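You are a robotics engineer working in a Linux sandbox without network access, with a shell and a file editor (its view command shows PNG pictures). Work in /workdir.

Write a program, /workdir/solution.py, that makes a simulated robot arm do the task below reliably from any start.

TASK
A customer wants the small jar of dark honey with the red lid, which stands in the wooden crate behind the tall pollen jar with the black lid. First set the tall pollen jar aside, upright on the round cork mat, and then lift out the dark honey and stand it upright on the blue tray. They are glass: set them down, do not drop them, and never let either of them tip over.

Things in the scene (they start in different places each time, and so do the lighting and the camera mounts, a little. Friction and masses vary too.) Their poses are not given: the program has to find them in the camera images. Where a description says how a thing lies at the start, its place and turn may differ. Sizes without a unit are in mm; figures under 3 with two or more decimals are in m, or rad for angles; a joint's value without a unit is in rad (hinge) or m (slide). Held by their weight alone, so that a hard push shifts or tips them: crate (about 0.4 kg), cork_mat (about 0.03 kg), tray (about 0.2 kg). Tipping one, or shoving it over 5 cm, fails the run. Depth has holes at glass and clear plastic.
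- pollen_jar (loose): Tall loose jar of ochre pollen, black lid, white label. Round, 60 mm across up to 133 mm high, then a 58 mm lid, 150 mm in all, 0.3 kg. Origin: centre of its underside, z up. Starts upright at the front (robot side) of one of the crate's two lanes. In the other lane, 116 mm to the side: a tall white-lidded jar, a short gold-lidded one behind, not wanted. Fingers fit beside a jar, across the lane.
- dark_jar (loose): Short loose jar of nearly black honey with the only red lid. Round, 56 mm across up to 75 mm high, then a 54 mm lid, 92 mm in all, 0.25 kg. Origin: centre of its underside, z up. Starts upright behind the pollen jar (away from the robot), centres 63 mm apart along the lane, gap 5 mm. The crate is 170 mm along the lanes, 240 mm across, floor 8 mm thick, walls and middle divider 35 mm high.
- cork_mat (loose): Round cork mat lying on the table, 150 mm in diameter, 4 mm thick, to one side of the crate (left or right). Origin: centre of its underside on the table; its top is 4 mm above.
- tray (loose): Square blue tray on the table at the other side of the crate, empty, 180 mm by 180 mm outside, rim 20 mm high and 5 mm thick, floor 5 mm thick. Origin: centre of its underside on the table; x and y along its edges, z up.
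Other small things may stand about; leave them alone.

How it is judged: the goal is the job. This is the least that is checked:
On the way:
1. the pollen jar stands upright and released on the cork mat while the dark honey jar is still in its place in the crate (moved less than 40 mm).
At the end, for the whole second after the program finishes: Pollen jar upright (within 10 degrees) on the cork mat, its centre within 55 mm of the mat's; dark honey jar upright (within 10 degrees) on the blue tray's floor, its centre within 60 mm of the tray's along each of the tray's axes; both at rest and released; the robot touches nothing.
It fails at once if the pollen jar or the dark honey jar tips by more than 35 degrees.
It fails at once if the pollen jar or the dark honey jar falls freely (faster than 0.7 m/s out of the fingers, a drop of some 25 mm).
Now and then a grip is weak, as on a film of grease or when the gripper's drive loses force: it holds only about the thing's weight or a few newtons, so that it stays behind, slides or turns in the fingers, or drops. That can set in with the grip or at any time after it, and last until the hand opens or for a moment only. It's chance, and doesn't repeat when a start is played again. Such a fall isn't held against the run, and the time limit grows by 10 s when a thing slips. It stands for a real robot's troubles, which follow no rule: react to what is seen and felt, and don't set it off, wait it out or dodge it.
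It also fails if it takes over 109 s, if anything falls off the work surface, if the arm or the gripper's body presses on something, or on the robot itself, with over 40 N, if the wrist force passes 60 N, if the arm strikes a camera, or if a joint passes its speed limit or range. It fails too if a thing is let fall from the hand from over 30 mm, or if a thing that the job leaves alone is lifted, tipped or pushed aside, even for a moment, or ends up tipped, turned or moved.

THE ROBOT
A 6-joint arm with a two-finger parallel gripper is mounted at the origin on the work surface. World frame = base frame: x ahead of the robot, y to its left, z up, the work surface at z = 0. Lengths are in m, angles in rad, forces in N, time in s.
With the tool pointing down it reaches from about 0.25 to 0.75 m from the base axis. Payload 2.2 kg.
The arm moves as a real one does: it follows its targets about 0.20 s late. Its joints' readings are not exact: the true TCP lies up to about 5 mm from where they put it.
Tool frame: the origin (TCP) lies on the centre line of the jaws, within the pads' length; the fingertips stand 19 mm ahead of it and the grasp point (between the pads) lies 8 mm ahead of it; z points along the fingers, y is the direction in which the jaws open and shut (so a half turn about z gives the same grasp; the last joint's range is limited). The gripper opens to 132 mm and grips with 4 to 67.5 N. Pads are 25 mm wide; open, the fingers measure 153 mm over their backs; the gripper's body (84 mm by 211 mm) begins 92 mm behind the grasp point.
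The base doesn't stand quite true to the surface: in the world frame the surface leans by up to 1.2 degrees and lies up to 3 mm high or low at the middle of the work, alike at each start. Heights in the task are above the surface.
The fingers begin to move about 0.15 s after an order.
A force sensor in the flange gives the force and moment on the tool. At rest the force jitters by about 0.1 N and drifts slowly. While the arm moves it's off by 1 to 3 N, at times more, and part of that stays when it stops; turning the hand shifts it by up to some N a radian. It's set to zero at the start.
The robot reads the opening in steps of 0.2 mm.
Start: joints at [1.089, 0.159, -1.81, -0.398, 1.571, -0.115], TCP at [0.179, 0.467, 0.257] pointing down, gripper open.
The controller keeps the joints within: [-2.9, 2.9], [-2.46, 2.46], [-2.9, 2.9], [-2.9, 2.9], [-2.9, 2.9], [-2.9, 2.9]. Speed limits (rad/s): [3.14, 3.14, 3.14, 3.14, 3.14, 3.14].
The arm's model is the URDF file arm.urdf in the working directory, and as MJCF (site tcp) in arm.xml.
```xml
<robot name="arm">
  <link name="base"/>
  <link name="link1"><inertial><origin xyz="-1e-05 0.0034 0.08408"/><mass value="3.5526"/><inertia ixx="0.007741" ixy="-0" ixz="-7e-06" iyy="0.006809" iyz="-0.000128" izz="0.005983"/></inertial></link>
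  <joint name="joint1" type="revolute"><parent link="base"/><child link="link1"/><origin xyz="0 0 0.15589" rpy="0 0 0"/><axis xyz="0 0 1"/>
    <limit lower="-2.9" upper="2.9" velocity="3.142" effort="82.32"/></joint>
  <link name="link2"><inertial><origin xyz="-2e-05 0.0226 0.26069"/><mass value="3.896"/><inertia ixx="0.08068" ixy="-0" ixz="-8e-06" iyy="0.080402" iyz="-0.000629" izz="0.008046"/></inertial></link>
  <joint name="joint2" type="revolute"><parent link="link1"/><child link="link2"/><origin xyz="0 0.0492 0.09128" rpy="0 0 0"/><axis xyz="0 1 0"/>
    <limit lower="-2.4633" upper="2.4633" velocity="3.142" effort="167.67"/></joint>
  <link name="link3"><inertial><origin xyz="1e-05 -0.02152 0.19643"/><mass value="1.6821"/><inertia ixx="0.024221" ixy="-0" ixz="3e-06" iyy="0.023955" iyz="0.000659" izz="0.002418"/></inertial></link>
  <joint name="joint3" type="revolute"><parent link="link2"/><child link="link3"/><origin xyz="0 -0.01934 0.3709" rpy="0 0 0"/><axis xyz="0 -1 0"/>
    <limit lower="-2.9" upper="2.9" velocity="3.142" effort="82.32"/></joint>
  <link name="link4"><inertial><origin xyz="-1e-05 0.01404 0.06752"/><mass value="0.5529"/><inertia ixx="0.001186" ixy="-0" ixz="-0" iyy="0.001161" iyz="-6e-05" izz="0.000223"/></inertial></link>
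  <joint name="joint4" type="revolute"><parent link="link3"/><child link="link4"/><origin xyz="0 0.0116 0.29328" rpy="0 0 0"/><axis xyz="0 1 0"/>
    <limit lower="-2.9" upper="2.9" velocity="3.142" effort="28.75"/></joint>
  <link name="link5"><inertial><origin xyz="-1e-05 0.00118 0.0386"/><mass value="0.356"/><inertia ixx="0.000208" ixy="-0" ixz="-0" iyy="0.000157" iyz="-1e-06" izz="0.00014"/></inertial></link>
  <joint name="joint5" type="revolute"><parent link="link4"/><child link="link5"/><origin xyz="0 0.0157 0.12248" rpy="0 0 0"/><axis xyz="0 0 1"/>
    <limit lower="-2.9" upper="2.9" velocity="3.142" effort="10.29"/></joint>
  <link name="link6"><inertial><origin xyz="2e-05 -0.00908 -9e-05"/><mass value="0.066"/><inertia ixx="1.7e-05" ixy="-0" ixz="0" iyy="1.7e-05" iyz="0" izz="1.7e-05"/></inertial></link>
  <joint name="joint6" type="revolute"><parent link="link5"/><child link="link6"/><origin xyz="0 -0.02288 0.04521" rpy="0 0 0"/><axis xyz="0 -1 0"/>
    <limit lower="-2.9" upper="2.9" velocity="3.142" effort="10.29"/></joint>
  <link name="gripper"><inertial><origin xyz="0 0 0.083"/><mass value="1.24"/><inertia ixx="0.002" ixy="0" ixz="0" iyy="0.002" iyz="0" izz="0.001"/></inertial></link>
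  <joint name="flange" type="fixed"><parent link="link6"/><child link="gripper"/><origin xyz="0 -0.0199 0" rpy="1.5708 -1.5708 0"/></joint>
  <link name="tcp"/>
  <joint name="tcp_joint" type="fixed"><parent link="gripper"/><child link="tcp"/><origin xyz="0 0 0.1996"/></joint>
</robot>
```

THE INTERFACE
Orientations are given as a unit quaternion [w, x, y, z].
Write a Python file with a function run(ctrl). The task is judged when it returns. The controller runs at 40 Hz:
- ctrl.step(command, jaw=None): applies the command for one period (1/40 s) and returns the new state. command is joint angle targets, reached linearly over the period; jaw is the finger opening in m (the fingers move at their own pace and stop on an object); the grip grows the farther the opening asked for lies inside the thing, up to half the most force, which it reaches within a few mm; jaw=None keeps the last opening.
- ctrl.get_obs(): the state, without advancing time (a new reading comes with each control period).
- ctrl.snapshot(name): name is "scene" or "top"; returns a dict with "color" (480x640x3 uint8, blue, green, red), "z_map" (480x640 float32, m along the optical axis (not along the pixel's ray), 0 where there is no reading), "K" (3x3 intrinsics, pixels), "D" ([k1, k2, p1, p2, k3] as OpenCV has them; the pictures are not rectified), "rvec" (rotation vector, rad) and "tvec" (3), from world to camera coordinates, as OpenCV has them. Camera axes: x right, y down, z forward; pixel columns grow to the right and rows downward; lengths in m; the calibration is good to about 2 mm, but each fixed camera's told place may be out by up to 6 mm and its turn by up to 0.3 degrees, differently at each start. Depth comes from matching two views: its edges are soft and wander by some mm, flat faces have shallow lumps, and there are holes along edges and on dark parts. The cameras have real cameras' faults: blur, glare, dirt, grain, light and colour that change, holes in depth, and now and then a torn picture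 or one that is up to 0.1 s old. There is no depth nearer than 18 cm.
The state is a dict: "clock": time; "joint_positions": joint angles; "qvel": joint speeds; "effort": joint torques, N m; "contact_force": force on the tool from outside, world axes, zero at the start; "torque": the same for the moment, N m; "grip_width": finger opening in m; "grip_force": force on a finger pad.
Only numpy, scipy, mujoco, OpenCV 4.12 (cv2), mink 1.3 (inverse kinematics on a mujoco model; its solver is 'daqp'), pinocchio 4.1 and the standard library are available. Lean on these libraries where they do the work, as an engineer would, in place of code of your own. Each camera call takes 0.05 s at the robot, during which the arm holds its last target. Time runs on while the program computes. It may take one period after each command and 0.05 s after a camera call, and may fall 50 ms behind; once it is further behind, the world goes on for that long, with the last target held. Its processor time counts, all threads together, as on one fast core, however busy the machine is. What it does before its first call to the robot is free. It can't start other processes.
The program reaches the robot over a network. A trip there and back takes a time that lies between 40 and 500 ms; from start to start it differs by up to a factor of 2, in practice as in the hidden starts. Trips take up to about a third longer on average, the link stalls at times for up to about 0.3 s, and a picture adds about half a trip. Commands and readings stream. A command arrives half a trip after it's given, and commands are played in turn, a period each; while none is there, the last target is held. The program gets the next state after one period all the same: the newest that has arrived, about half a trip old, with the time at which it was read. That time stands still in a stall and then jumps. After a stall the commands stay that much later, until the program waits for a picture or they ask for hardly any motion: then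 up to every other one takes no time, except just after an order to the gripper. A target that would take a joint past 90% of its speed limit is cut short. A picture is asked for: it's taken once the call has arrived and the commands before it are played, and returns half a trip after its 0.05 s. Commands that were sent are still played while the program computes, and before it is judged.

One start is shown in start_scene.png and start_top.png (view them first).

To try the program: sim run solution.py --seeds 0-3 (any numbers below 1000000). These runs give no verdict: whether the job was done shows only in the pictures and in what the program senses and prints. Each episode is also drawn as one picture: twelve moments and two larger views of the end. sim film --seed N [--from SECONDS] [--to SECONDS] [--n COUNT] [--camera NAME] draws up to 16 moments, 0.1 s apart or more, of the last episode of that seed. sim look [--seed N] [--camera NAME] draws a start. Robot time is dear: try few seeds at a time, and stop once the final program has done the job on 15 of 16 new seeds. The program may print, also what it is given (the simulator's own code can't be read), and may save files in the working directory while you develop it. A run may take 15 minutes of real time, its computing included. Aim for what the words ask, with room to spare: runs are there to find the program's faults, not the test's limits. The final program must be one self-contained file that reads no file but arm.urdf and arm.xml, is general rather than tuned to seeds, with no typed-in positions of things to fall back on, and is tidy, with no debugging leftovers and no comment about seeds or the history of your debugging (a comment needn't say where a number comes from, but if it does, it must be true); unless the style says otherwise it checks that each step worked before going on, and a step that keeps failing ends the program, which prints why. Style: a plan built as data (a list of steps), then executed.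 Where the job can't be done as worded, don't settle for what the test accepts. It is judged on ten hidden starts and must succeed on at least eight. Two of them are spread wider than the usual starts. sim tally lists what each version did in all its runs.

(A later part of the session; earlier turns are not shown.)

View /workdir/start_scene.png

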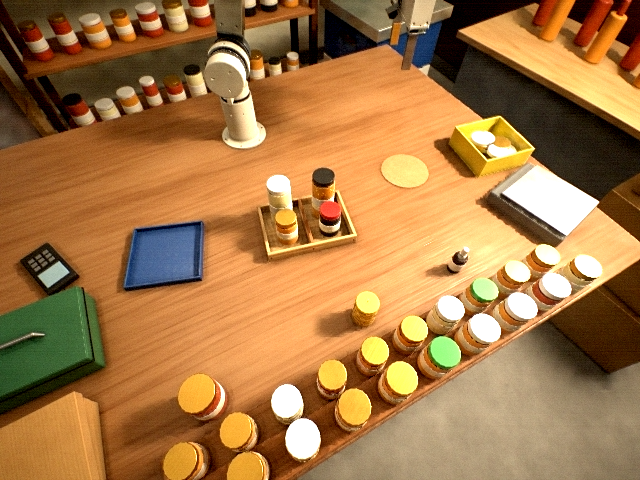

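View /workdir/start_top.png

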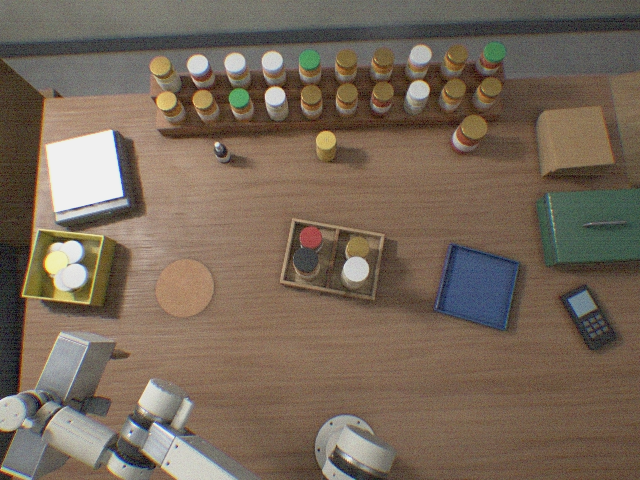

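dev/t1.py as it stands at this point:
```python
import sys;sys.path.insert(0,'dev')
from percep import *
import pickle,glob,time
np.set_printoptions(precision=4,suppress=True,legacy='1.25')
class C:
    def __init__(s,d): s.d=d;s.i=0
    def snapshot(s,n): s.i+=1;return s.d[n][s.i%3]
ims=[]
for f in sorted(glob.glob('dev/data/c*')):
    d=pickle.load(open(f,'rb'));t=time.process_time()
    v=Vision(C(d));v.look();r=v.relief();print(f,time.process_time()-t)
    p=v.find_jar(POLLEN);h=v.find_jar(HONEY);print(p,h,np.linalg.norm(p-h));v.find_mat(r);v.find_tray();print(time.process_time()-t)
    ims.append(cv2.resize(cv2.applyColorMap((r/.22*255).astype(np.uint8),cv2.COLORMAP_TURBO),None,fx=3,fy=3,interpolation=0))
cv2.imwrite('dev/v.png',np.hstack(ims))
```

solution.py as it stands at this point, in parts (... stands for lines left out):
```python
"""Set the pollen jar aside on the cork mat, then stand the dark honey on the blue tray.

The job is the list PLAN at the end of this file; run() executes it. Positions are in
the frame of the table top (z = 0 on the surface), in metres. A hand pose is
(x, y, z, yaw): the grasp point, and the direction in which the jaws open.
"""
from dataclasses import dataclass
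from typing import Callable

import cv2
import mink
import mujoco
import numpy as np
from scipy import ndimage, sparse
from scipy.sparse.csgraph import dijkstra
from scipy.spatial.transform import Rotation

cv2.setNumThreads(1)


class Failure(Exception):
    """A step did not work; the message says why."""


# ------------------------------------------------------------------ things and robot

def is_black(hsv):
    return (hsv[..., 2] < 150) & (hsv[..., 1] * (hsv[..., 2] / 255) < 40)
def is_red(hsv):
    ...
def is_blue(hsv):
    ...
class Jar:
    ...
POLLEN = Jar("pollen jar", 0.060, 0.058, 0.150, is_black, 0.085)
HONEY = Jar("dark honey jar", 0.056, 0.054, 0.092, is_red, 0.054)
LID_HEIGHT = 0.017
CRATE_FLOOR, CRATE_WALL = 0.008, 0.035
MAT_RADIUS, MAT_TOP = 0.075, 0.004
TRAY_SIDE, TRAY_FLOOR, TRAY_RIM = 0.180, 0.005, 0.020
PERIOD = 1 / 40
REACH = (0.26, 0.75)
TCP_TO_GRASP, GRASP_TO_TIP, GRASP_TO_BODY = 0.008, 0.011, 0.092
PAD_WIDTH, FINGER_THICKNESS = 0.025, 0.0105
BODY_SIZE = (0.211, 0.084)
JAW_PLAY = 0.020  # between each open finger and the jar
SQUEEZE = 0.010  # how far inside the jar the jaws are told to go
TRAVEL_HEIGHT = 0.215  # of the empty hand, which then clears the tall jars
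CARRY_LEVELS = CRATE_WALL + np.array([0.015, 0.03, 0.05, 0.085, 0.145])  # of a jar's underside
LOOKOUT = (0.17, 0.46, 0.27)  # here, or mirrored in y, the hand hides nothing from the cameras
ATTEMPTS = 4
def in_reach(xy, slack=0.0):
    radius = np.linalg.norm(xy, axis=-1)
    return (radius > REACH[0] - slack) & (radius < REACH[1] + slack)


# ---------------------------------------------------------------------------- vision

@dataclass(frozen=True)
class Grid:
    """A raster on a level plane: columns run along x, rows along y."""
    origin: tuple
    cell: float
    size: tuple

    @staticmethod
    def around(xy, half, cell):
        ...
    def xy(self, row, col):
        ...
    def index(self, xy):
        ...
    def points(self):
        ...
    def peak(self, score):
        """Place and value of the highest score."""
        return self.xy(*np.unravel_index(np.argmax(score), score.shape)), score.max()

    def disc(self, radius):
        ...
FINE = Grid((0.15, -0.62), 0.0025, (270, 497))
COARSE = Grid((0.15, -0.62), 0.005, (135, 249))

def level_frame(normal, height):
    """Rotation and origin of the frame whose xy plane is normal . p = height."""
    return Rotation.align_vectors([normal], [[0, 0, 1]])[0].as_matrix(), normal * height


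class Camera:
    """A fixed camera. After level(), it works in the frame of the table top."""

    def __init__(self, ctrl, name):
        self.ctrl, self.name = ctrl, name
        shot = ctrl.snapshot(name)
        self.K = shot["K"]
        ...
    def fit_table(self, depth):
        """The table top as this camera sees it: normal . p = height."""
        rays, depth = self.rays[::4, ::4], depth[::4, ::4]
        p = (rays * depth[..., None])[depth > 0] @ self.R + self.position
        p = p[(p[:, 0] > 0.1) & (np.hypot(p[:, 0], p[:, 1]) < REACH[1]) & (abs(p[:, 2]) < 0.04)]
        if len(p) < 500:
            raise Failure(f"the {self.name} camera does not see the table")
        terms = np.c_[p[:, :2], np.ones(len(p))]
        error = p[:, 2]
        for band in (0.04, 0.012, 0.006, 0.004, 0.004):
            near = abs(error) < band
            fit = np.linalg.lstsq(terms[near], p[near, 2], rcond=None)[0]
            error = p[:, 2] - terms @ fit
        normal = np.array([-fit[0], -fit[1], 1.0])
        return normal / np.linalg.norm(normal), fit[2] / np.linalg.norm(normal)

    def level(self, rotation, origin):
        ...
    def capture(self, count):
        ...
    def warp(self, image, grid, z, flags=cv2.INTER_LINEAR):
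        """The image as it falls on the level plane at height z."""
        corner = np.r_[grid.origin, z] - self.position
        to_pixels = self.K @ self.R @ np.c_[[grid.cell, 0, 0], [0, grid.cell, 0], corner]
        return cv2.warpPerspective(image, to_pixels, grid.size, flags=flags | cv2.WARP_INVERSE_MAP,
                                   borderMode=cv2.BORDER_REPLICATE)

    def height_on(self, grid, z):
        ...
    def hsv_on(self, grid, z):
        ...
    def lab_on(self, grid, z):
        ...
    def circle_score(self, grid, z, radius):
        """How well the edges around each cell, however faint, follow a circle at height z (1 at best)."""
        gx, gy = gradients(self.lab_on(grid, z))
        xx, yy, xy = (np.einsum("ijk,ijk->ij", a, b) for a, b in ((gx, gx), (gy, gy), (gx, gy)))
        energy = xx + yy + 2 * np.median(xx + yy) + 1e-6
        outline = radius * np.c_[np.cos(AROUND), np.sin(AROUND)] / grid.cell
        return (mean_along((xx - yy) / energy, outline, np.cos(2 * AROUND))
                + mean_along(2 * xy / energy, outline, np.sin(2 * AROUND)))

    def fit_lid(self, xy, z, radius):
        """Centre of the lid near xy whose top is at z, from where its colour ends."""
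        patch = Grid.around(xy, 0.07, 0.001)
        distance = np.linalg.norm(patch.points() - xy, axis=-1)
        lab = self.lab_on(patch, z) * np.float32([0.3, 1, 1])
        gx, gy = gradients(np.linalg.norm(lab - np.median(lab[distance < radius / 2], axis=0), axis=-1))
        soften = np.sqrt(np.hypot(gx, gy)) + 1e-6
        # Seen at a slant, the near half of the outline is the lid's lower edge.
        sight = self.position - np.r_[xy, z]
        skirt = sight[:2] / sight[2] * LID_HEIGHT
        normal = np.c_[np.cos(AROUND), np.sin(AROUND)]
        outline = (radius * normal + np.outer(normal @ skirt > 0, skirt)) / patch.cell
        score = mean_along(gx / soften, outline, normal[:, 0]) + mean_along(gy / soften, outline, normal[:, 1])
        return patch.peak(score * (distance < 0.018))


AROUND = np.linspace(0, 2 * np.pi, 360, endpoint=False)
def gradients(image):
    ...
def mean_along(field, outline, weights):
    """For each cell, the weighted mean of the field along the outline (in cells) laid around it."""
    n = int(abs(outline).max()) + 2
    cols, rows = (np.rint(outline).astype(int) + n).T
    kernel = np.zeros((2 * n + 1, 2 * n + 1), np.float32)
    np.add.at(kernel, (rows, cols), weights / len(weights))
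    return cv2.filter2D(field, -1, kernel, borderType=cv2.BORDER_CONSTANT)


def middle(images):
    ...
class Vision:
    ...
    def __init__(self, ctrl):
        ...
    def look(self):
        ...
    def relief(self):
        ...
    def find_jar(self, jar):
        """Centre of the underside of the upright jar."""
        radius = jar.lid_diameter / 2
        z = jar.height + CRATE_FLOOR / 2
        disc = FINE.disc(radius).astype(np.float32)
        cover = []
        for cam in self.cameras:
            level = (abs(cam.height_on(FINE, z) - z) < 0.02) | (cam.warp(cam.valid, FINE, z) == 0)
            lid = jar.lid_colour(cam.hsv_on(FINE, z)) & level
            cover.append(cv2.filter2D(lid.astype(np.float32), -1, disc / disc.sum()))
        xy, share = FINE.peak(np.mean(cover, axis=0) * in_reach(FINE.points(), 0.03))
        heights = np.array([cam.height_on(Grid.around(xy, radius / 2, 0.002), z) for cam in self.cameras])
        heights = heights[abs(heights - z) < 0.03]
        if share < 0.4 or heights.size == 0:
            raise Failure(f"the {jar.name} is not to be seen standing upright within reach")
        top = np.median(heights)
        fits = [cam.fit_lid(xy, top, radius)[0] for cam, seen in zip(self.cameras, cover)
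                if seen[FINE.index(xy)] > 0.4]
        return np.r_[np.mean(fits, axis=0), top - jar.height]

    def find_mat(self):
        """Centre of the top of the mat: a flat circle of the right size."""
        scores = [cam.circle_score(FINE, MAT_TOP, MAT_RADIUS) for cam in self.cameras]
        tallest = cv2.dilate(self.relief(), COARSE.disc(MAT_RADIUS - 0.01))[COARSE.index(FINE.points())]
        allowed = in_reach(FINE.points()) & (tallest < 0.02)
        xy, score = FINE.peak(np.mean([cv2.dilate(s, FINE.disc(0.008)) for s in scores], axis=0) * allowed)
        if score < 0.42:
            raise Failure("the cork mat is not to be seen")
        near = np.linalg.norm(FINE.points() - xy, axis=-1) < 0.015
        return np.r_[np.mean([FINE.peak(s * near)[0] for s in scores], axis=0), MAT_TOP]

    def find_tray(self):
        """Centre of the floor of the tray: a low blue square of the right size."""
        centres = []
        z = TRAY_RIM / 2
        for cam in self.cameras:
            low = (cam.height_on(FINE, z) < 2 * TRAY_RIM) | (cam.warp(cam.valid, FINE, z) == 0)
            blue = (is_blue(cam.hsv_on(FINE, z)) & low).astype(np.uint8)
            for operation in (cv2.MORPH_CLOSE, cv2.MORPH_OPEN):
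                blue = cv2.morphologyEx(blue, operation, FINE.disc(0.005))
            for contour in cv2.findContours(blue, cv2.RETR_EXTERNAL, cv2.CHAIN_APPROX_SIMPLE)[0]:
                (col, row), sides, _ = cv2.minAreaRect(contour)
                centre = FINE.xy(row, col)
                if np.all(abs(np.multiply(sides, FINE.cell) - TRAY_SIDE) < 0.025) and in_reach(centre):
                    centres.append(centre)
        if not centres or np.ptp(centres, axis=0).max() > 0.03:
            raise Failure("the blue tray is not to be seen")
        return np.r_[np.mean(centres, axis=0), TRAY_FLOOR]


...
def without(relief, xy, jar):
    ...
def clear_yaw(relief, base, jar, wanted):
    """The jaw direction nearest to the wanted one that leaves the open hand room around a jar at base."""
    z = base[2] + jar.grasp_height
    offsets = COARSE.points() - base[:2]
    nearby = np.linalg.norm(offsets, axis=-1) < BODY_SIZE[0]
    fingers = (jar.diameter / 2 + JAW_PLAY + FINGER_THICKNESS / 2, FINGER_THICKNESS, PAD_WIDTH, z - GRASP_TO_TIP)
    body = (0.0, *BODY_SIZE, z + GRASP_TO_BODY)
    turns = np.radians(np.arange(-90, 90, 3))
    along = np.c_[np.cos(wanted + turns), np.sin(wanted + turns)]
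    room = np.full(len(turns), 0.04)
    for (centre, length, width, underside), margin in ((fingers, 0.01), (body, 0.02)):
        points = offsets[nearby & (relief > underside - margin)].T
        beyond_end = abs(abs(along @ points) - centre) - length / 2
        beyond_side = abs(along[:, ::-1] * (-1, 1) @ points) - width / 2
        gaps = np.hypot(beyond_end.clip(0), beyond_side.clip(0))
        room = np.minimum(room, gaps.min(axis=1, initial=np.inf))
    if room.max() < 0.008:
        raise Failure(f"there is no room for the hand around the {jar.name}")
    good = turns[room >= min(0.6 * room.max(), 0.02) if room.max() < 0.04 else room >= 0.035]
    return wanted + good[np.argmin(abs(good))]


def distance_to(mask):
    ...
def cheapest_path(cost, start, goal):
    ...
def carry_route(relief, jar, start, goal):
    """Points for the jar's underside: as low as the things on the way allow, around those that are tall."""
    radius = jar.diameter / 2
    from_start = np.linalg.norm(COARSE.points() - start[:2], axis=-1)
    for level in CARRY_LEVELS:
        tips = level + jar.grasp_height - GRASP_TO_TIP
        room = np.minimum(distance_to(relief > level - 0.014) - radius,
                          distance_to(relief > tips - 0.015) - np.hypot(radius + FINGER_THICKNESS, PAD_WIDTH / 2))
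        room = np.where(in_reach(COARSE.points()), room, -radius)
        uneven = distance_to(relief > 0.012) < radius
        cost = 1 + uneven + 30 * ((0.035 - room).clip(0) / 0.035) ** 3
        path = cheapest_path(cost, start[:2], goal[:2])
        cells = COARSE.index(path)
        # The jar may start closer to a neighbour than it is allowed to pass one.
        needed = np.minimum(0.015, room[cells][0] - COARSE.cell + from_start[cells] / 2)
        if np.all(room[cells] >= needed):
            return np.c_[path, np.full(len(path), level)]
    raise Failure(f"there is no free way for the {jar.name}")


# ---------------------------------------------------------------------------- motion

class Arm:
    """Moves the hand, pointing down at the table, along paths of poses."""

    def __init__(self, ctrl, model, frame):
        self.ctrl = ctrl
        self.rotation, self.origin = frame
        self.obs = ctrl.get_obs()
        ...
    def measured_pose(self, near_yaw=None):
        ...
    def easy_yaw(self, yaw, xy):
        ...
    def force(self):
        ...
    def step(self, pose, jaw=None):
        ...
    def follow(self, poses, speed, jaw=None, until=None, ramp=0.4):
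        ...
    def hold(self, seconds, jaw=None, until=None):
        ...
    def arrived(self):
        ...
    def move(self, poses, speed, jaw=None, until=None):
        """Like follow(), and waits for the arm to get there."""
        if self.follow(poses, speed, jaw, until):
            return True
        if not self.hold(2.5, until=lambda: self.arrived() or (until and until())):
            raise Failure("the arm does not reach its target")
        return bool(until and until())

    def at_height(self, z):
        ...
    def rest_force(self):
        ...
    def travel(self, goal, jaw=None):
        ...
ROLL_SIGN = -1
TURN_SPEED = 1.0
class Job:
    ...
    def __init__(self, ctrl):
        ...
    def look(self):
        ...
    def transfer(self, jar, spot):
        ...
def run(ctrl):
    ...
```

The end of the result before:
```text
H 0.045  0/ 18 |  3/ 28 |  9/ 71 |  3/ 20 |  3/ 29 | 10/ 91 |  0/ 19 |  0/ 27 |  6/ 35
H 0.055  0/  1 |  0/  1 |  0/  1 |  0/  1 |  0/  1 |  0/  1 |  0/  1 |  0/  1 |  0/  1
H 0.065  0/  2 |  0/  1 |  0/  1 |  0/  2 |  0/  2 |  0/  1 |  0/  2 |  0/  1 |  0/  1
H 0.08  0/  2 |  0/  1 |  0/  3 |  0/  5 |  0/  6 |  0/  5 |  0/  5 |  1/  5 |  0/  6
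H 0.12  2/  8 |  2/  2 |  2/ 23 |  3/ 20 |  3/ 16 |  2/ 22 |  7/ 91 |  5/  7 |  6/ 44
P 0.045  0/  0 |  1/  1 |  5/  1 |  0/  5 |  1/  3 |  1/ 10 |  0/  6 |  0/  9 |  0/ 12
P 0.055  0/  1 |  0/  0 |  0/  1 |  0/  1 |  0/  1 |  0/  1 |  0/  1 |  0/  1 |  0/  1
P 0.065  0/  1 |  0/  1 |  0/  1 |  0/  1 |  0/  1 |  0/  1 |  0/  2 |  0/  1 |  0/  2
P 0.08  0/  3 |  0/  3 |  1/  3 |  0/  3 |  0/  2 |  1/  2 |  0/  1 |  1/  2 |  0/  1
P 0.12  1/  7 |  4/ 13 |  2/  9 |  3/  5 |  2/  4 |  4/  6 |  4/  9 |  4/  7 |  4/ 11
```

```bash
cd /workdir; cat > solution.py <<'E'
"""Set the pollen jar aside on the cork mat, then stand the dark honey on the blue tray.

The job is the list of steps PLAN at the end of this file; run() executes it.
Positions are in metres, in the frame of the table top (z = 0 on the surface). A hand
pose is (x, y, z, yaw): the grasp point, and the direction in which the jaws open.

A jar is gripped on the glass, a little under its narrower lid, so that a slide shows
in the finger opening. It is carried low, around tall things rather than over them, and
is let go only once it stands on something.
"""
from collections import Counter, deque
from dataclasses import dataclass
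from typing import Callable

import cv2
import mink
import mujoco
import numpy as np
from scipy import ndimage, sparse
from scipy.sparse.csgraph import dijkstra
from scipy.spatial.transform import Rotation

cv2.setNumThreads(1)


class Failure(Exception):
    """A step did not work; the message says why."""


# ------------------------------------------------------------------ things and robot

def is_black(hsv):
    return (hsv[..., 2] < 150) & (hsv[..., 1] * (hsv[..., 2] / 255) < 40)


def is_red(hsv):
    return ((hsv[..., 0] < 7) | (hsv[..., 0] > 165)) & (hsv[..., 1] > 60) & (hsv[..., 2] > 60)


def is_blue(hsv):
    return (hsv[..., 0] > 95) & (hsv[..., 0] < 130) & (hsv[..., 1] > 40)


@dataclass(frozen=True)
class Jar:
    name: str
    diameter: float
    lid_diameter: float
    height: float
    lid_colour: Callable
    grasp_height: float  # above the underside
    spot: str  # where it is to go


POLLEN = Jar("pollen jar", 0.060, 0.058, 0.150, is_black, 0.114, "cork mat")
HONEY = Jar("dark honey jar", 0.056, 0.054, 0.092, is_red, 0.054, "blue tray")
LID_HEIGHT = 0.017
CRATE_FLOOR = 0.008
MAT_RADIUS, MAT_TOP = 0.075, 0.004
TRAY_SIDE, TRAY_FLOOR, TRAY_RIM = 0.180, 0.005, 0.020

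PERIOD = 1 / 40
REACH = (0.26, 0.75)
TCP_TO_GRASP, GRASP_TO_TIP, GRASP_TO_BODY = 0.008, 0.011, 0.092
PAD_WIDTH, FINGER_THICKNESS = 0.025, 0.0105
BODY_SIZE = (0.211, 0.084)

APPROACH_PLAY, RELEASE_PLAY = 0.020, 0.010  # between each open finger and the jar
SQUEEZE = 0.010  # how far inside the jar the jaws are told to go
FIRM_GRIP = 27.0  # N on a pad; a sound grip has half of the gripper's 67.5 N
TOUCH, BUMP = 1.8, 7.0  # N at the wrist
TURN_SPEED = 1.2  # rad/s
TRAVEL_HEIGHT = 0.215  # of the empty hand, which then clears the tall jars
CARRY_LEVELS = (0.062, 0.085, 0.125, 0.185)  # of a jar's underside; the first that is free is used
LOOKOUT = (0.17, 0.46, 0.27)  # here, or mirrored in y, the hand is out of the cameras' way
PLACE_TOLERANCE = 0.04
ATTEMPTS = 4


def in_reach(xy, outer=REACH[1] + 0.03):
    radius = np.linalg.norm(xy, axis=-1)
    return (radius > REACH[0]) & (radius < outer)


# ---------------------------------------------------------------------------- vision

@dataclass(frozen=True)
class Grid:
    """A raster on a level plane: columns run along x, rows along y."""
    origin: tuple
    cell: float
    size: tuple

    @staticmethod
    def around(xy, half, cell):
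        n = int(2 * half / cell) + 1
        return Grid((xy[0] - half, xy[1] - half), cell, (n, n))

    def xy(self, row, col):
        return np.stack([col, row], axis=-1) * self.cell + self.origin

    def index(self, xy):
        cells = np.clip(np.rint((np.asarray(xy) - self.origin) / self.cell), 0, np.subtract(self.size, 1))
        return cells[..., 1].astype(int), cells[..., 0].astype(int)

    def points(self):
        return self.xy(*np.indices(self.size[::-1]))

    def distance(self, xy):
        return np.linalg.norm(self.points() - xy, axis=-1)

    def peak(self, score):
        """Place and value of the highest score."""
        return self.xy(*np.unravel_index(np.argmax(score), score.shape)), score.max()

    def disc(self, radius):
        n = int(radius / self.cell)
        return (np.hypot(*np.mgrid[-n:n + 1, -n:n + 1]) * self.cell <= radius).astype(np.uint8)


FINE = Grid((0.12, -0.66), 0.0025, (305, 529))
COARSE = Grid((0.12, -0.66), 0.005, (153, 265))
ANGLES = np.linspace(0, 2 * np.pi, 360, endpoint=False)
CIRCLE = np.c_[np.cos(ANGLES), np.sin(ANGLES)]


def median_of_three(a, b, c):
    return np.maximum(np.minimum(a, b), np.minimum(np.maximum(a, b), c))


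def gradients(image):
    return cv2.Sobel(image, cv2.CV_32F, 1, 0), cv2.Sobel(image, cv2.CV_32F, 0, 1)


def mean_along(field, outline, weights):
    """For each cell, the weighted mean of the field along the outline (in cells) laid around it."""
    n = int(abs(outline).max()) + 2
    cols, rows = (np.rint(outline).astype(int) + n).T
    kernel = np.zeros((2 * n + 1, 2 * n + 1), np.float32)
    np.add.at(kernel, (rows, cols), weights / len(weights))
    return cv2.filter2D(field, -1, kernel, borderType=cv2.BORDER_CONSTANT)


class Camera:
    """A fixed camera. After level(), it works in the frame of the table top."""

    def __init__(self, ctrl, name):
        self.ctrl, self.name = ctrl, name
        shot = ctrl.snapshot(name)
        self.K = shot["K"]
        rows, cols = shot["z_map"].shape
        self.maps = cv2.initUndistortRectifyMap(self.K, shot["D"], None, self.K, (cols, rows), cv2.CV_32FC1)
        v, u = np.indices((rows, cols))
        self.rays = np.dstack([u, v, np.ones_like(u)]) @ np.linalg.inv(self.K).T
        self.R = cv2.Rodrigues(shot["rvec"])[0]
        self.position = -self.R.T @ shot["tvec"]
        self.normal, self.offset = self.fit_table(cv2.remap(shot["z_map"], *self.maps, cv2.INTER_NEAREST))
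        self.colour = self.heights = self.valid = None

    def fit_table(self, depth):
        """The table top as this camera sees it: normal . p = offset."""
        rays, depth = self.rays[::4, ::4], depth[::4, ::4]
        p = (rays * depth[..., None])[depth > 0] @ self.R + self.position
        p = p[(p[:, 0] > 0.1) & (np.hypot(p[:, 0], p[:, 1]) < REACH[1]) & (abs(p[:, 2]) < 0.04)]
        if len(p) < 500:
            raise Failure(f"the {self.name} camera does not see the table")
        terms = np.c_[p[:, :2], np.ones(len(p))]
        error = p[:, 2]
        for band in (0.04, 0.012, 0.006, 0.004, 0.004):
            near = abs(error) < band
            fit = np.linalg.lstsq(terms[near], p[near, 2], rcond=None)[0]
            error = p[:, 2] - terms @ fit
        normal = np.array([-fit[0], -fit[1], 1.0])
        return normal / np.linalg.norm(normal), fit[2] / np.linalg.norm(normal)

    def level(self, rotation, origin):
        """Change to the table frame, with the camera turned and raised so that the table it sees is z = 0."""
        above = self.normal @ self.position - self.offset
        turn = Rotation.align_vectors([self.normal], [rotation[:, 2]])[0].as_matrix()
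        self.R = self.R @ turn @ rotation
        self.position = np.r_[(rotation.T @ (self.position - origin))[:2], above]

    def capture(self):
        """Keep the median of three pictures as colours and heights; holes in depth count as tall."""
        shots = [self.ctrl.snapshot(self.name) for _ in range(3)]
        colour, depth = (median_of_three(*(shot[key] for shot in shots)) for key in ("color", "z_map"))
        self.colour = cv2.remap(colour, *self.maps, cv2.INTER_LINEAR)
        depth = cv2.remap(cv2.medianBlur(depth, 3), *self.maps, cv2.INTER_NEAREST)
        self.heights = (self.position[2] + depth * (self.rays @ self.R[:, 2])).astype(np.float32)
        self.valid = (depth > 0).astype(np.uint8)

    def warp(self, image, grid, z, flags=cv2.INTER_NEAREST):
        """The image as it falls on the level plane at height z."""
        corner = np.r_[grid.origin, z] - self.position
        to_pixels = self.K @ self.R @ np.c_[[grid.cell, 0, 0], [0, grid.cell, 0], corner]
        return cv2.warpPerspective(image, to_pixels, grid.size, flags=flags | cv2.WARP_INVERSE_MAP,
                                   borderMode=cv2.BORDER_REPLICATE)

    def height_on(self, grid, z):
        return self.warp(self.heights, grid, z)

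    def holes_on(self, grid, z):
        return self.warp(self.valid, grid, z) == 0

    def hsv_on(self, grid, z):
        colour = self.warp(self.colour, grid, z, cv2.INTER_LINEAR)
        return cv2.cvtColor(cv2.blur(colour, (3, 3)), cv2.COLOR_BGR2HSV)

    def lab_on(self, grid, z):
        lab = cv2.cvtColor(self.warp(self.colour, grid, z, cv2.INTER_LINEAR), cv2.COLOR_BGR2Lab)
        return cv2.GaussianBlur(lab.astype(np.float32), (0, 0), 0.002 / grid.cell)

    def circle_score(self, z, radius):
        """On FINE, how well edges, however faint, follow a circle at height z (1 at best)."""
        gx, gy = gradients(self.lab_on(FINE, z))
        xx, yy, xy = (np.einsum("ijk,ijk->ij", a, b) for a, b in ((gx, gx), (gy, gy), (gx, gy)))
        energy = xx + yy + 2 * np.median(xx + yy) + 1e-6
        outline = radius * CIRCLE / FINE.cell
        return (mean_along((xx - yy) / energy, outline, np.cos(2 * ANGLES))
                + mean_along(2 * xy / energy, outline, np.sin(2 * ANGLES)))

    def lid_cover(self, jar, z):
        """On FINE, how much of a lid-sized disc has the lid's colour and about the height z."""
        at_height = (abs(self.height_on(FINE, z) - z) < 0.02) + 0.5 * self.holes_on(FINE, z)
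        disc = FINE.disc(jar.lid_diameter / 2)
        return cv2.filter2D(jar.lid_colour(self.hsv_on(FINE, z)) * at_height, -1, disc / disc.sum())

    def fit_lid(self, xy, z, radius):
        """Centre of the lid near xy whose top is at z, from where its colour ends."""
        patch = Grid.around(xy, 0.07, 0.001)
        distance = patch.distance(xy)
        lab = self.lab_on(patch, z) * np.float32([0.3, 1, 1])
        gx, gy = gradients(np.linalg.norm(lab - np.median(lab[distance < radius / 2], axis=0), axis=-1))
        soften = np.sqrt(np.hypot(gx, gy)) + 1e-6
        # Seen at a slant, the near half of the outline is the lid's lower edge.
        sight = self.position - np.r_[xy, z]
        skirt = sight[:2] / sight[2] * LID_HEIGHT
        outline = (radius * CIRCLE + np.outer(CIRCLE @ skirt > 0, skirt)) / patch.cell
        score = mean_along(gx / soften, outline, CIRCLE[:, 0]) + mean_along(gy / soften, outline, CIRCLE[:, 1])
        return patch.peak(score * (distance < 0.018))[0]


class Vision:
    """Finds things with both cameras, whose errors partly cancel."""

    def __init__(self, ctrl):
        self.cameras = [Camera(ctrl, name) for name in ("top", "scene")]
        normal = np.mean([cam.normal for cam in self.cameras], axis=0)
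        rotation = Rotation.align_vectors([normal], [[0, 0, 1]])[0].as_matrix()
        # In mid reach the surface is nearer to the world's z = 0 than the cameras can measure.
        self.frame = rotation, rotation[:, 2] * rotation[0, 2] * np.mean(REACH)
        for cam in self.cameras:
            cam.level(*self.frame)
        self.relief = None

    def look(self):
        """Take new pictures. The relief, on COARSE, is the height up to which neither camera sees free space."""
        for cam in self.cameras:
            cam.capture()
        relief = np.zeros(COARSE.size[::-1], np.float32)
        for z in np.arange(0.01, 0.18, 0.005):
            relief[np.all([cam.height_on(COARSE, z) >= z for cam in self.cameras], axis=0)] = z
        self.relief = cv2.medianBlur(relief, 3)

    def find_jar(self, jar):
        """Centre of the underside of the upright jar."""
        z = jar.height + CRATE_FLOOR / 2
        covers = [cam.lid_cover(jar, z) for cam in self.cameras]
        xy, share = FINE.peak(np.mean(covers, axis=0) * in_reach(FINE.points()))
        core = Grid.around(xy, jar.lid_diameter / 4, 0.002)
        heights = np.array([cam.height_on(core, z) for cam in self.cameras])
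        heights = heights[abs(heights - z) < 0.03]
        if share < 0.4 or heights.size == 0:
            raise Failure(f"the {jar.name} is not to be seen standing upright within reach")
        top = np.median(heights)
        fits = [cam.fit_lid(xy, top, jar.lid_diameter / 2)
                for cam, cover in zip(self.cameras, covers) if cover[FINE.index(xy)] >= 0.4]
        return np.r_[np.mean(fits, axis=0), top - jar.height]

    def find_mat(self):
        """Centre of the top of the mat: a flat circle of the right size."""
        scores = [cam.circle_score(MAT_TOP, MAT_RADIUS) for cam in self.cameras]
        tallest = cv2.dilate(self.relief, COARSE.disc(MAT_RADIUS / 2))[COARSE.index(FINE.points())]
        allowed = in_reach(FINE.points()) & (tallest < 0.02)
        xy, score = FINE.peak(np.mean([cv2.dilate(s, FINE.disc(0.008)) for s in scores], axis=0) * allowed)
        if score < 0.45:
            raise Failure("the cork mat is not to be seen")
        near = FINE.distance(xy) < 0.015
        return np.r_[np.mean([FINE.peak(s * near)[0] for s in scores], axis=0), MAT_TOP]

    def find_tray(self):
        """Centre of the floor of the tray, a low blue square of the right size, and its corners."""
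        centres, corners = [], None
        z = TRAY_RIM / 2
        for cam in self.cameras:
            low = (cam.height_on(FINE, z) < 2 * TRAY_RIM) | cam.holes_on(FINE, z)
            blue = (is_blue(cam.hsv_on(FINE, z)) & low).astype(np.uint8)
            for operation in (cv2.MORPH_CLOSE, cv2.MORPH_OPEN):
                blue = cv2.morphologyEx(blue, operation, FINE.disc(0.005))
            for contour in cv2.findContours(blue, cv2.RETR_EXTERNAL, cv2.CHAIN_APPROX_SIMPLE)[0]:
                box = cv2.minAreaRect(contour)
                centre = FINE.xy(*box[0][::-1])
                if np.all(abs(np.multiply(box[1], FINE.cell) - TRAY_SIDE) < 0.025) and in_reach(centre):
                    centres.append(centre)
                    corners = FINE.xy(*cv2.boxPoints(box).T[::-1]) - centre
        if not centres or np.ptp(centres, axis=0).max() > 0.03:
            raise Failure("the blue tray is not to be seen")
        centre = np.mean(centres, axis=0)
        return np.r_[centre, TRAY_FLOOR], centre + corners


# -------------------------------------------------------------------------- planning

def distance_to(mask):
    return ndimage.distance_transform_edt(~mask) * COARSE.cell


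def hand_room(relief, base, jar, play, yaws):
    """For each yaw, the room around the hand at a jar standing at base, as a share of what is wanted."""
    z = base[2] + jar.grasp_height
    along = np.c_[np.cos(yaws), np.sin(yaws)]
    across = along[:, ::-1] * (-1, 1)
    finger_centre = jar.diameter / 2 + play + FINGER_THICKNESS / 2
    parts = [  # distance from the axis, size, height of the things that are in its way, wanted gap
        (finger_centre, (FINGER_THICKNESS, PAD_WIDTH), z - GRASP_TO_TIP - 0.012, 0.015),
        (0.0, BODY_SIZE, z + GRASP_TO_BODY - 0.02, 0.035),
    ]
    room = np.ones(len(along))
    for centre, (length, width), height, wanted in parts:
        points = (COARSE.xy(*np.nonzero(relief > height)) - base[:2]).T
        gaps = np.hypot((abs(abs(along @ points) - centre) - length / 2).clip(0),
                        (abs(across @ points) - width / 2).clip(0))
        room = np.minimum(room, gaps.min(axis=1, initial=np.inf) / wanted)
    return room


def clear_yaw(relief, base, jar, play, wanted):
    """The yaw nearest to the wanted one that leaves the hand room at a jar standing at base."""
    yaws = wanted + np.radians(np.arange(-90, 90, 5))
    room = hand_room(relief, base, jar, play, yaws)
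    if room.max() < 0.4:
        raise Failure(f"there is no room for the hand around the {jar.name}")
    good = yaws[room >= 0.9 * room.max()]
    return good[np.argmin(abs(good - wanted))]


def cheapest_path(cost, start, goal):
    """The smoothed way with the least summed cost across a map on COARSE."""
    ids = np.arange(cost.size).reshape(cost.shape)
    rows, cols = cost.shape
    edges = []
    for down, right in ((0, 1), (1, 0), (1, 1), (1, -1), (1, 2), (1, -2), (2, 1), (2, -1)):
        a = ids[:rows - down, 2:cols - 2].ravel()
        b = a + down * cols + right
        edges.append((np.hypot(down, right) * (cost.flat[a] + cost.flat[b]), a, b))
    weights, a, b = map(np.concatenate, zip(*edges))
    graph = sparse.csr_matrix((weights, (a, b)), shape=(cost.size, cost.size))
    _, onward = dijkstra(graph, directed=False, indices=ids[COARSE.index(goal)], return_predecessors=True)
    nodes = [ids[COARSE.index(start)]]
    while onward[nodes[-1]] >= 0:
        nodes.append(onward[nodes[-1]])
    path = np.vstack([start, COARSE.xy(*np.unravel_index(nodes, cost.shape))[1:-1], goal])
    return np.vstack([start, ndimage.gaussian_filter1d(path, 2, axis=0, mode="nearest"), goal])


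def carry_route(relief, uneven, jar, start, goal):
    """Points for the jar's underside: as low as the things on the way allow, and little over uneven ground."""
    radius = jar.diameter / 2
    with_fingers = np.hypot(radius + FINGER_THICKNESS, PAD_WIDTH / 2)
    reachable = in_reach(COARSE.points(), max(REACH[1], np.hypot(*start) + 0.01, np.hypot(*goal) + 0.01))
    for level in CARRY_LEVELS:
        tips = level + jar.grasp_height - GRASP_TO_TIP
        room = np.minimum(distance_to(relief > level - 0.02) - radius,
                          distance_to(relief > tips - 0.02) - with_fingers)
        room[~reachable] = -radius
        cost = 1 + 2 * uneven + 30 * ((0.04 - room).clip(0) / 0.04) ** 3
        path = cheapest_path(cost, start, goal)
        cells = COARSE.index(path)
        # The jar may start closer to a neighbour than it is allowed to pass one.
        leaving = room[cells][0] - COARSE.cell + np.linalg.norm(path - start, axis=1) / 3
        if np.all(room[cells] >= np.minimum(0.018, leaving)):
            return np.c_[path, np.full(len(path), level)]
    raise Failure(f"there is no free way for the {jar.name}")


@dataclass
class Transfer:
    """How one jar gets to its spot."""
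    base: np.ndarray  # where it stands
    poses: np.ndarray  # of the hand that carries it
    floors: np.ndarray  # under each pose, the height at which the jar could be set down, or NaN


def plan_transfer(relief, jar, base, goal, wanted_yaw):
    relief = relief * (COARSE.distance(base[:2]) > jar.diameter / 2 + 0.012)
    uneven = distance_to(relief > 0.012) < jar.diameter / 2 + COARSE.cell
    pick_yaw = clear_yaw(relief, base, jar, APPROACH_PLAY, wanted_yaw)
    place_yaw = clear_yaw(relief, goal, jar, RELEASE_PLAY, pick_yaw)
    route = carry_route(relief, uneven, jar, base[:2], goal[:2])
    poses = np.c_[route + (0, 0, jar.grasp_height), np.linspace(pick_yaw, place_yaw, len(route))]
    floors = np.full(len(poses), np.nan)
    for i, (x, y, _, yaw) in enumerate(poses):
        if not uneven[COARSE.index((x, y))] and hand_room(relief, (x, y, 0.0), jar, RELEASE_PLAY, [yaw])[0] > 0.5:
            floors[i] = 0.0
    floors[[0, -1]] = base[2], goal[2]
    return Transfer(base, poses, floors)


# ---------------------------------------------------------------------------- motion

class Arm:
    """Moves the hand, pointing down at the table, along paths of poses."""

    def __init__(self, ctrl, model, frame):
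        self.ctrl = ctrl
        self.rotation, self.origin = frame
        self.obs = ctrl.get_obs()
        self.forces = deque([self.obs["contact_force"]] * 24, maxlen=24)
        q = self.obs["joint_positions"]
        self.commanded = mink.Configuration(model, q)
        self.measured = mink.Configuration(model)
        self.task = mink.FrameTask("tcp", "site", position_cost=1.0, orientation_cost=0.3)
        self.limits = [mink.ConfigurationLimit(model)]
        self.pose = np.zeros(4)
        self.pose = self.measured_pose()
        self.yaw_at_zero = self.pose[3] - q[0] + q[5]  # with the first and last joints at zero

    def measured_pose(self):
        self.measured.update(self.obs["joint_positions"])
        tcp = self.measured.get_transform_frame_to_world("tcp", "site")
        axes = self.rotation.T @ tcp.rotation().as_matrix()
        point = self.rotation.T @ (tcp.translation() - self.origin) + TCP_TO_GRASP * axes[:, 2]
        return np.r_[point, np.unwrap([self.pose[3], np.arctan2(axes[1, 1], axes[0, 1])])[1]]

    def eased(self, poses):
        """The poses, given the half turns that keep the last joint nearest to the middle of its range."""
        poses = np.array(poses)
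        roll = poses[:, 3] - np.arctan2(poses[:, 1], poses[:, 0]) - self.yaw_at_zero
        poses[:, 3] -= np.pi * np.round((roll.min() + roll.max()) / 2 / np.pi)
        return poses

    def at_height(self, z):
        return np.r_[self.pose[:2], z, self.pose[3]]

    def force(self, samples):
        """The mean of the latest readings of the wrist force."""
        return np.mean(list(self.forces)[-samples:], axis=0)

    def bumped(self):
        """Whether the wrist force has jumped, as against its slow shifts."""
        return np.linalg.norm(self.force(2) - np.mean(list(self.forces)[:12], axis=0)) > BUMP

    def arrived(self):
        error = abs(self.measured_pose() - self.pose)
        return error[:3].max() < 0.002 and error[3] < 0.015 and abs(self.obs["qvel"]).max() < 0.03

    def step(self, pose, jaw=None):
        cos, sin = np.cos(pose[3]), np.sin(pose[3])
        axes = self.rotation @ np.array([[-sin, cos, 0], [cos, sin, 0], [0, 0, -1]])
        tcp = self.rotation @ pose[:3] + self.origin - TCP_TO_GRASP * axes[:, 2]
        self.task.set_target(mink.SE3.from_rotation_and_translation(mink.SO3.from_matrix(axes), tcp))
        for _ in range(2):
            velocity = mink.solve_ik(self.commanded, [self.task], PERIOD, "daqp", damping=1e-5, limits=self.limits)
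            self.commanded.integrate_inplace(velocity, PERIOD)
        self.pose = np.array(pose)
        self.obs = self.ctrl.step(self.commanded.q.copy(), jaw)
        self.forces.append(self.obs["contact_force"])

    def follow(self, poses, speeds, jaw=None, until=lambda: False, ramp=0.4):
        """Pass smoothly through the poses. Stops early and returns True once until() holds."""
        poses = np.vstack([self.pose, poses])
        legs = np.diff(poses, axis=0)
        seconds = np.maximum(np.linalg.norm(legs[:, :3], axis=1) / speeds, abs(legs[:, 3]) / TURN_SPEED)
        times = np.r_[0, np.cumsum(seconds + 1e-6)]
        width = round(ramp / PERIOD)
        ticks = np.arange(1 - width, times[-1] / PERIOD + width) * PERIOD
        window = np.hanning(width + 2)[1:-1]
        track = [np.convolve(np.interp(ticks, times, axis), window / window.sum(), "valid") for axis in poses.T]
        for pose in np.transpose(track):
            self.step(pose, jaw)
            if until():
                return True
        return False

    def hold(self, seconds, jaw=None, until=lambda: False):
        """Stand still. Stops early and returns True once until() holds."""
        for _ in range(round(seconds / PERIOD)):
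            self.step(self.pose, jaw)
            if until():
                return True
        return False

    def move(self, poses, speeds, jaw=None, until=lambda: False):
        """Like follow(), and waits for the arm to get there."""
        if self.follow(poses, speeds, jaw, until):
            return True
        if not self.hold(2.5, until=lambda: until() or self.arrived()):
            raise Failure("the arm does not reach its target")
        return until()

    def back_off(self):
        """Take back the motion that was ordered while the latest reading was on its way."""
        self.follow([self.measured_pose()], 0.15, ramp=0.05)

    def travel(self, goal, jaw=None):
        """Take the empty hand up, and then to the goal in an arc about the base."""
        if self.pose[2] < TRAVEL_HEIGHT - 0.001:
            self.follow([self.at_height(self.pose[2] + 0.003), self.at_height(TRAVEL_HEIGHT)], (0.015, 0.15))
        x, y, z, yaw = np.transpose([self.pose, goal])
        radius, bearing, z, yaw = np.linspace(*np.c_[np.hypot(x, y), np.arctan2(y, x), z, yaw], 30).T
        self.move(np.c_[radius * np.cos(bearing), radius * np.sin(bearing), z, yaw], 0.4, jaw)


# ----------------------------------------------------------------------------- steps

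class Job:
    """The actions that the plan is made of, and what they know. Each raises Failure if it did not work."""

    def __init__(self, ctrl):
        self.ctrl = ctrl
        self.model = mujoco.MjModel.from_xml_path("arm.xml")
        self.vision = self.arm = self.spots = self.tray_corners = self.transfer = self.held_width = None

    def survey(self):
        """Find the table, the mat, the tray and both jars."""
        self.vision = Vision(self.ctrl)
        self.vision.look()
        tray, self.tray_corners = self.vision.find_tray()
        self.spots = {"cork mat": self.vision.find_mat(), "blue tray": tray}
        for jar in (POLLEN, HONEY):
            self.vision.find_jar(jar)
        self.arm = Arm(self.ctrl, self.model, self.vision.frame)

    def prepare(self, jar):
        """Work out the grasp and the way, from the latest pictures."""
        base = self.vision.find_jar(jar)
        # Close the jaws across the lane while the other jar stands next to this one.
        lane = self.vision.find_jar(HONEY if jar is POLLEN else POLLEN) - base
        forward = lane if np.linalg.norm(lane) < 1.5 * jar.diameter else base
        wanted_yaw = np.arctan2(forward[1], forward[0]) + np.pi / 2
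        # The tray's rim is too thin to show in depth.
        rim = np.zeros_like(self.vision.relief)
        cv2.polylines(rim, [np.int32(COARSE.index(self.tray_corners))[::-1].T.copy()], True, TRAY_RIM)
        relief = np.maximum(self.vision.relief, rim)
        self.transfer = plan_transfer(relief, jar, base, self.spots[jar.spot], wanted_yaw)
        self.transfer.poses = self.arm.eased(self.transfer.poses)

    def reach(self, jar):
        """Bring the open fingers down beside the jar."""
        arm = self.arm
        x, y, _, yaw = self.transfer.poses[0]
        arm.travel([x, y, TRAVEL_HEIGHT, yaw], jar.diameter + 2 * APPROACH_PLAY)
        arm.hold(0.3)
        if arm.move([arm.at_height(self.transfer.base[2] + jar.grasp_height)], 0.09, until=arm.bumped):
            arm.back_off()
            raise Failure(f"the hand met something on its way down to the {jar.name}")

    def grip(self, jar):
        """Close slowly, so that a jar that is off centre is nudged and not knocked."""
        arm = self.arm
        for jaw in np.arange(arm.obs["grip_width"], jar.diameter - SQUEEZE, -0.03 * PERIOD):
            arm.step(arm.pose, jaw)
        arm.hold(0.8, jar.diameter - SQUEEZE, until=lambda: arm.obs["grip_force"] > FIRM_GRIP)
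        arm.hold(0.25)
        self.held_width = arm.obs["grip_width"]
        if abs(self.held_width - jar.diameter) > 0.003:
            raise Failure(f"the fingers closed to {self.held_width * 1000:.1f} mm, which is not the {jar.name}")

    def test_grip(self, jar):
        """If the pads do not press as they should, open them, to grip afresh."""
        if self.slipping():
            force = self.arm.obs["grip_force"]
            self.release(jar)
            raise Failure(f"the grip on the {jar.name} is weak ({force:.0f} N)")

    def slipping(self):
        """Whether the pads have lost force, or have slid from the glass to the lid or beyond."""
        return self.arm.obs["grip_force"] < FIRM_GRIP or self.arm.obs["grip_width"] < self.held_width - 0.001

    def lost(self, jar):
        return self.arm.obs["grip_width"] < jar.lid_diameter - 0.004

    def lift(self, jar):
        """Raise the jar straight up, starting slowly because the joints stick."""
        arm = self.arm
        if arm.move([arm.at_height(arm.pose[2] + 0.004), self.transfer.poses[0]], (0.012, 0.07), until=self.slipping):
            arm.back_off()
            raise Failure(f"the {jar.name} slipped while being lifted")

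    def carry(self, jar):
        """Take the jar along its way to above its spot."""
        arm = self.arm
        if arm.move(self.transfer.poses, 0.12, until=lambda: self.slipping() or arm.bumped()):
            if self.slipping():
                raise Failure(f"the {jar.name} slipped while being carried")
            arm.back_off()
            raise Failure(f"the {jar.name} met something while being carried")

    def set_down(self, jar):
        """Lower the jar until it stands: on its spot or, after trouble, at the nearest even place on its way."""
        arm, poses, floors = self.arm, self.transfer.poses, self.transfer.floors
        if self.lost(jar):
            return
        here = np.argmin(np.linalg.norm(poses[:, :2] - arm.pose[:2], axis=1))
        even = np.flatnonzero(~np.isnan(floors))
        there = even[np.argmin(np.linalg.norm(poses[even, :2] - arm.pose[:2], axis=1))]
        if np.linalg.norm(poses[there, :2] - arm.pose[:2]) > 0.001:
            arm.move(poses[np.linspace(here, there, abs(there - here) + 1).round().astype(int)], 0.08)
        standing = floors[there] + jar.grasp_height
        # The jar can hang lower than it was gripped, by as much as it slides before the pads leave the glass.
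        if not self.slipping() and arm.pose[2] > standing + 0.035:
            arm.follow([arm.at_height(standing + 0.035)], 0.05, until=self.slipping)
        arm.hold(0.5)
        hanging = arm.force(16)[2]

        def stands():
            return arm.force(3)[2] > hanging + TOUCH

        for _ in range(ATTEMPTS):
            stages = [arm.at_height(min(arm.pose[2], standing + 0.008)), arm.at_height(standing - 0.012)]
            if not arm.follow(stages, (0.012, 0.006), until=lambda: stands() or self.lost(jar)):
                break  # the hand is lower than it could be with the jar in the air
            arm.back_off()
            arm.hold(0.6)
            if stands() or self.lost(jar):
                break
        else:
            raise Failure(f"the {jar.name} does not come to stand")

    def release(self, jar):
        opening = jar.diameter + 2 * RELEASE_PLAY
        if not self.arm.hold(2.5, opening, until=lambda: self.arm.obs["grip_width"] > opening - 0.003):
            raise Failure("the fingers do not open")

    def look(self):
        """Move out of the way and take new pictures."""
        x, y, z = LOOKOUT
        pose = self.arm.pose
        y = np.copysign(y, pose[1])
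        turn = np.arctan2(y, x) - np.arctan2(pose[1], pose[0])
        self.arm.travel([x, y, z, pose[3] + turn])
        self.vision.look()

    def confirm(self, jar):
        """Check in the latest pictures that the jar stands upright on its spot."""
        error = self.vision.find_jar(jar) - self.spots[jar.spot]
        if np.hypot(*error[:2]) > PLACE_TOLERANCE or abs(error[2]) > 0.008:
            raise Failure(f"the {jar.name} does not stand on the {jar.spot}")


# ------------------------------------------------------------------------------ plan

@dataclass(frozen=True)
class Step:
    name: str
    action: Callable
    args: tuple
    on_failure: str  # the step to go on with if this one fails


def transfer_steps(jar):
    table = [  # name, action, arguments, where to go on after a failure
        ("prepare", Job.prepare, (jar,), "look"),
        ("reach", Job.reach, (jar,), "look"),
        ("grip", Job.grip, (jar,), "release"),
        ("test grip", Job.test_grip, (jar,), "grip"),
        ("lift", Job.lift, (jar,), "set down"),
        ("carry", Job.carry, (jar,), "set down"),
        ("set down", Job.set_down, (jar,), "set down"),
        ("release", Job.release, (jar,), "release"),
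        ("look", Job.look, (), "look"),
        ("confirm", Job.confirm, (jar,), "prepare"),
    ]
    return [Step(f"{jar.name}: {name}", action, args, f"{jar.name}: {fallback}")
            for name, action, args, fallback in table]


PLAN = [
    Step("survey", Job.survey, (), "survey"),
    *transfer_steps(POLLEN),
    *transfer_steps(HONEY),
    Step("final check", Job.confirm, (POLLEN,), f"{HONEY.name}: look"),
]


def run(ctrl):
    job = Job(ctrl)
    names = [step.name for step in PLAN]
    failures = Counter()
    index = 0
    while index < len(PLAN):
        step = PLAN[index]
        try:
            step.action(job, *step.args)
            index += 1
        except Failure as why:
            failures[step.name] += 1
            if failures[step.name] >= ATTEMPTS:
                print(f"Stopped: '{step.name}' failed {ATTEMPTS} times: {why}.")
                return
            print(f"{ctrl.get_obs()['clock']:.1f} s: {why}; going on with '{step.on_failure}'.")
            index = names.index(step.on_failure)
    print("Done: the pollen jar stands on the cork mat and the dark honey on the blue tray.")
E
cat > dev/routes.py <<'E'
import sys;sys.path.insert(0,'/workdir')
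from solution import *
import pickle,glob,time
np.set_printoptions(precision=4,suppress=True,linewidth=200)
obs=pickle.load(open(sorted(glob.glob('dev/data/c*'))[0],'rb'))['obs']
class C:
    def __init__(s,d): s.d=d;s.i=0
    def snapshot(s,n): s.i+=1;return s.d[n][s.i%3]
    def get_obs(s): return obs
ims=[]
for f in sys.argv[1:]:
    d=pickle.load(open(f,'rb'))
    if not isinstance(d,dict): d={n:[r for m,_,r in d[1][2:8] if m==n] for n in('top','scene')}
    j=Job(C(d));t=time.process_time();j.survey();v=j.vision
    im=cv2.resize(cv2.applyColorMap((v.relief/.18*255).astype(np.uint8),cv2.COLORMAP_TURBO),None,fx=2,fy=2,interpolation=0)
    px=lambda p:tuple(int(a) for a in (np.array(p[:2])-COARSE.origin)/COARSE.cell*2)
    out=[]
    for jar in(POLLEN,HONEY):
        j.prepare(jar);T=j.transfer;out+=[T.base,round(T.poses[0,2]-jar.grasp_height,3),np.degrees(T.poses[[0,-1],3]).round()]
        for p,fl in zip(T.poses,T.floors): cv2.circle(im,px(p),1,(0,0,255) if np.isnan(fl) else (255,255,255))
        if jar is HONEY: cv2.polylines(im,[np.int32(cv2.boxPoints((px(T.base),(211/2.5,84/2.5),np.degrees(T.poses[0,3]))))],True,(255,255,0))
        v.relief=v.relief*(COARSE.distance(T.base[:2])>.04)
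    print(f[-12:],*out,round(time.process_time()-t,2));ims.append(im)
while len(ims)%6: ims.append(ims[0]*0)
cv2.imwrite('dev/v.png',np.vstack([np.hstack(ims[i:i+6]) for i in range(0,len(ims),6)]))
E
python dev/routes.py dev/data/c*
```

View /workdir/dev/v.png

```text
c0_99111.pkl [0.531  0.024  0.0072] 0.062 [-81. -81.] [0.5945 0.034  0.0079] 0.062 [-181. -181.] 0.46
c1_99157.pkl [0.4565 0.0585 0.0069] 0.062 [-81. -81.] [0.523  0.0695 0.0083] 0.062 [-166. -166.] 0.39
c2_99754.pkl [ 0.497  -0.0515  0.0078] 0.062 [-86. -86.] [ 0.561  -0.047   0.0084] 0.062 [-111. -111.] 0.36
c3_99797.pkl [0.585  0.002  0.0074] 0.062 [-79. -79.] [0.648  0.014  0.0079] 0.062 [-109. -109.] 0.37
```

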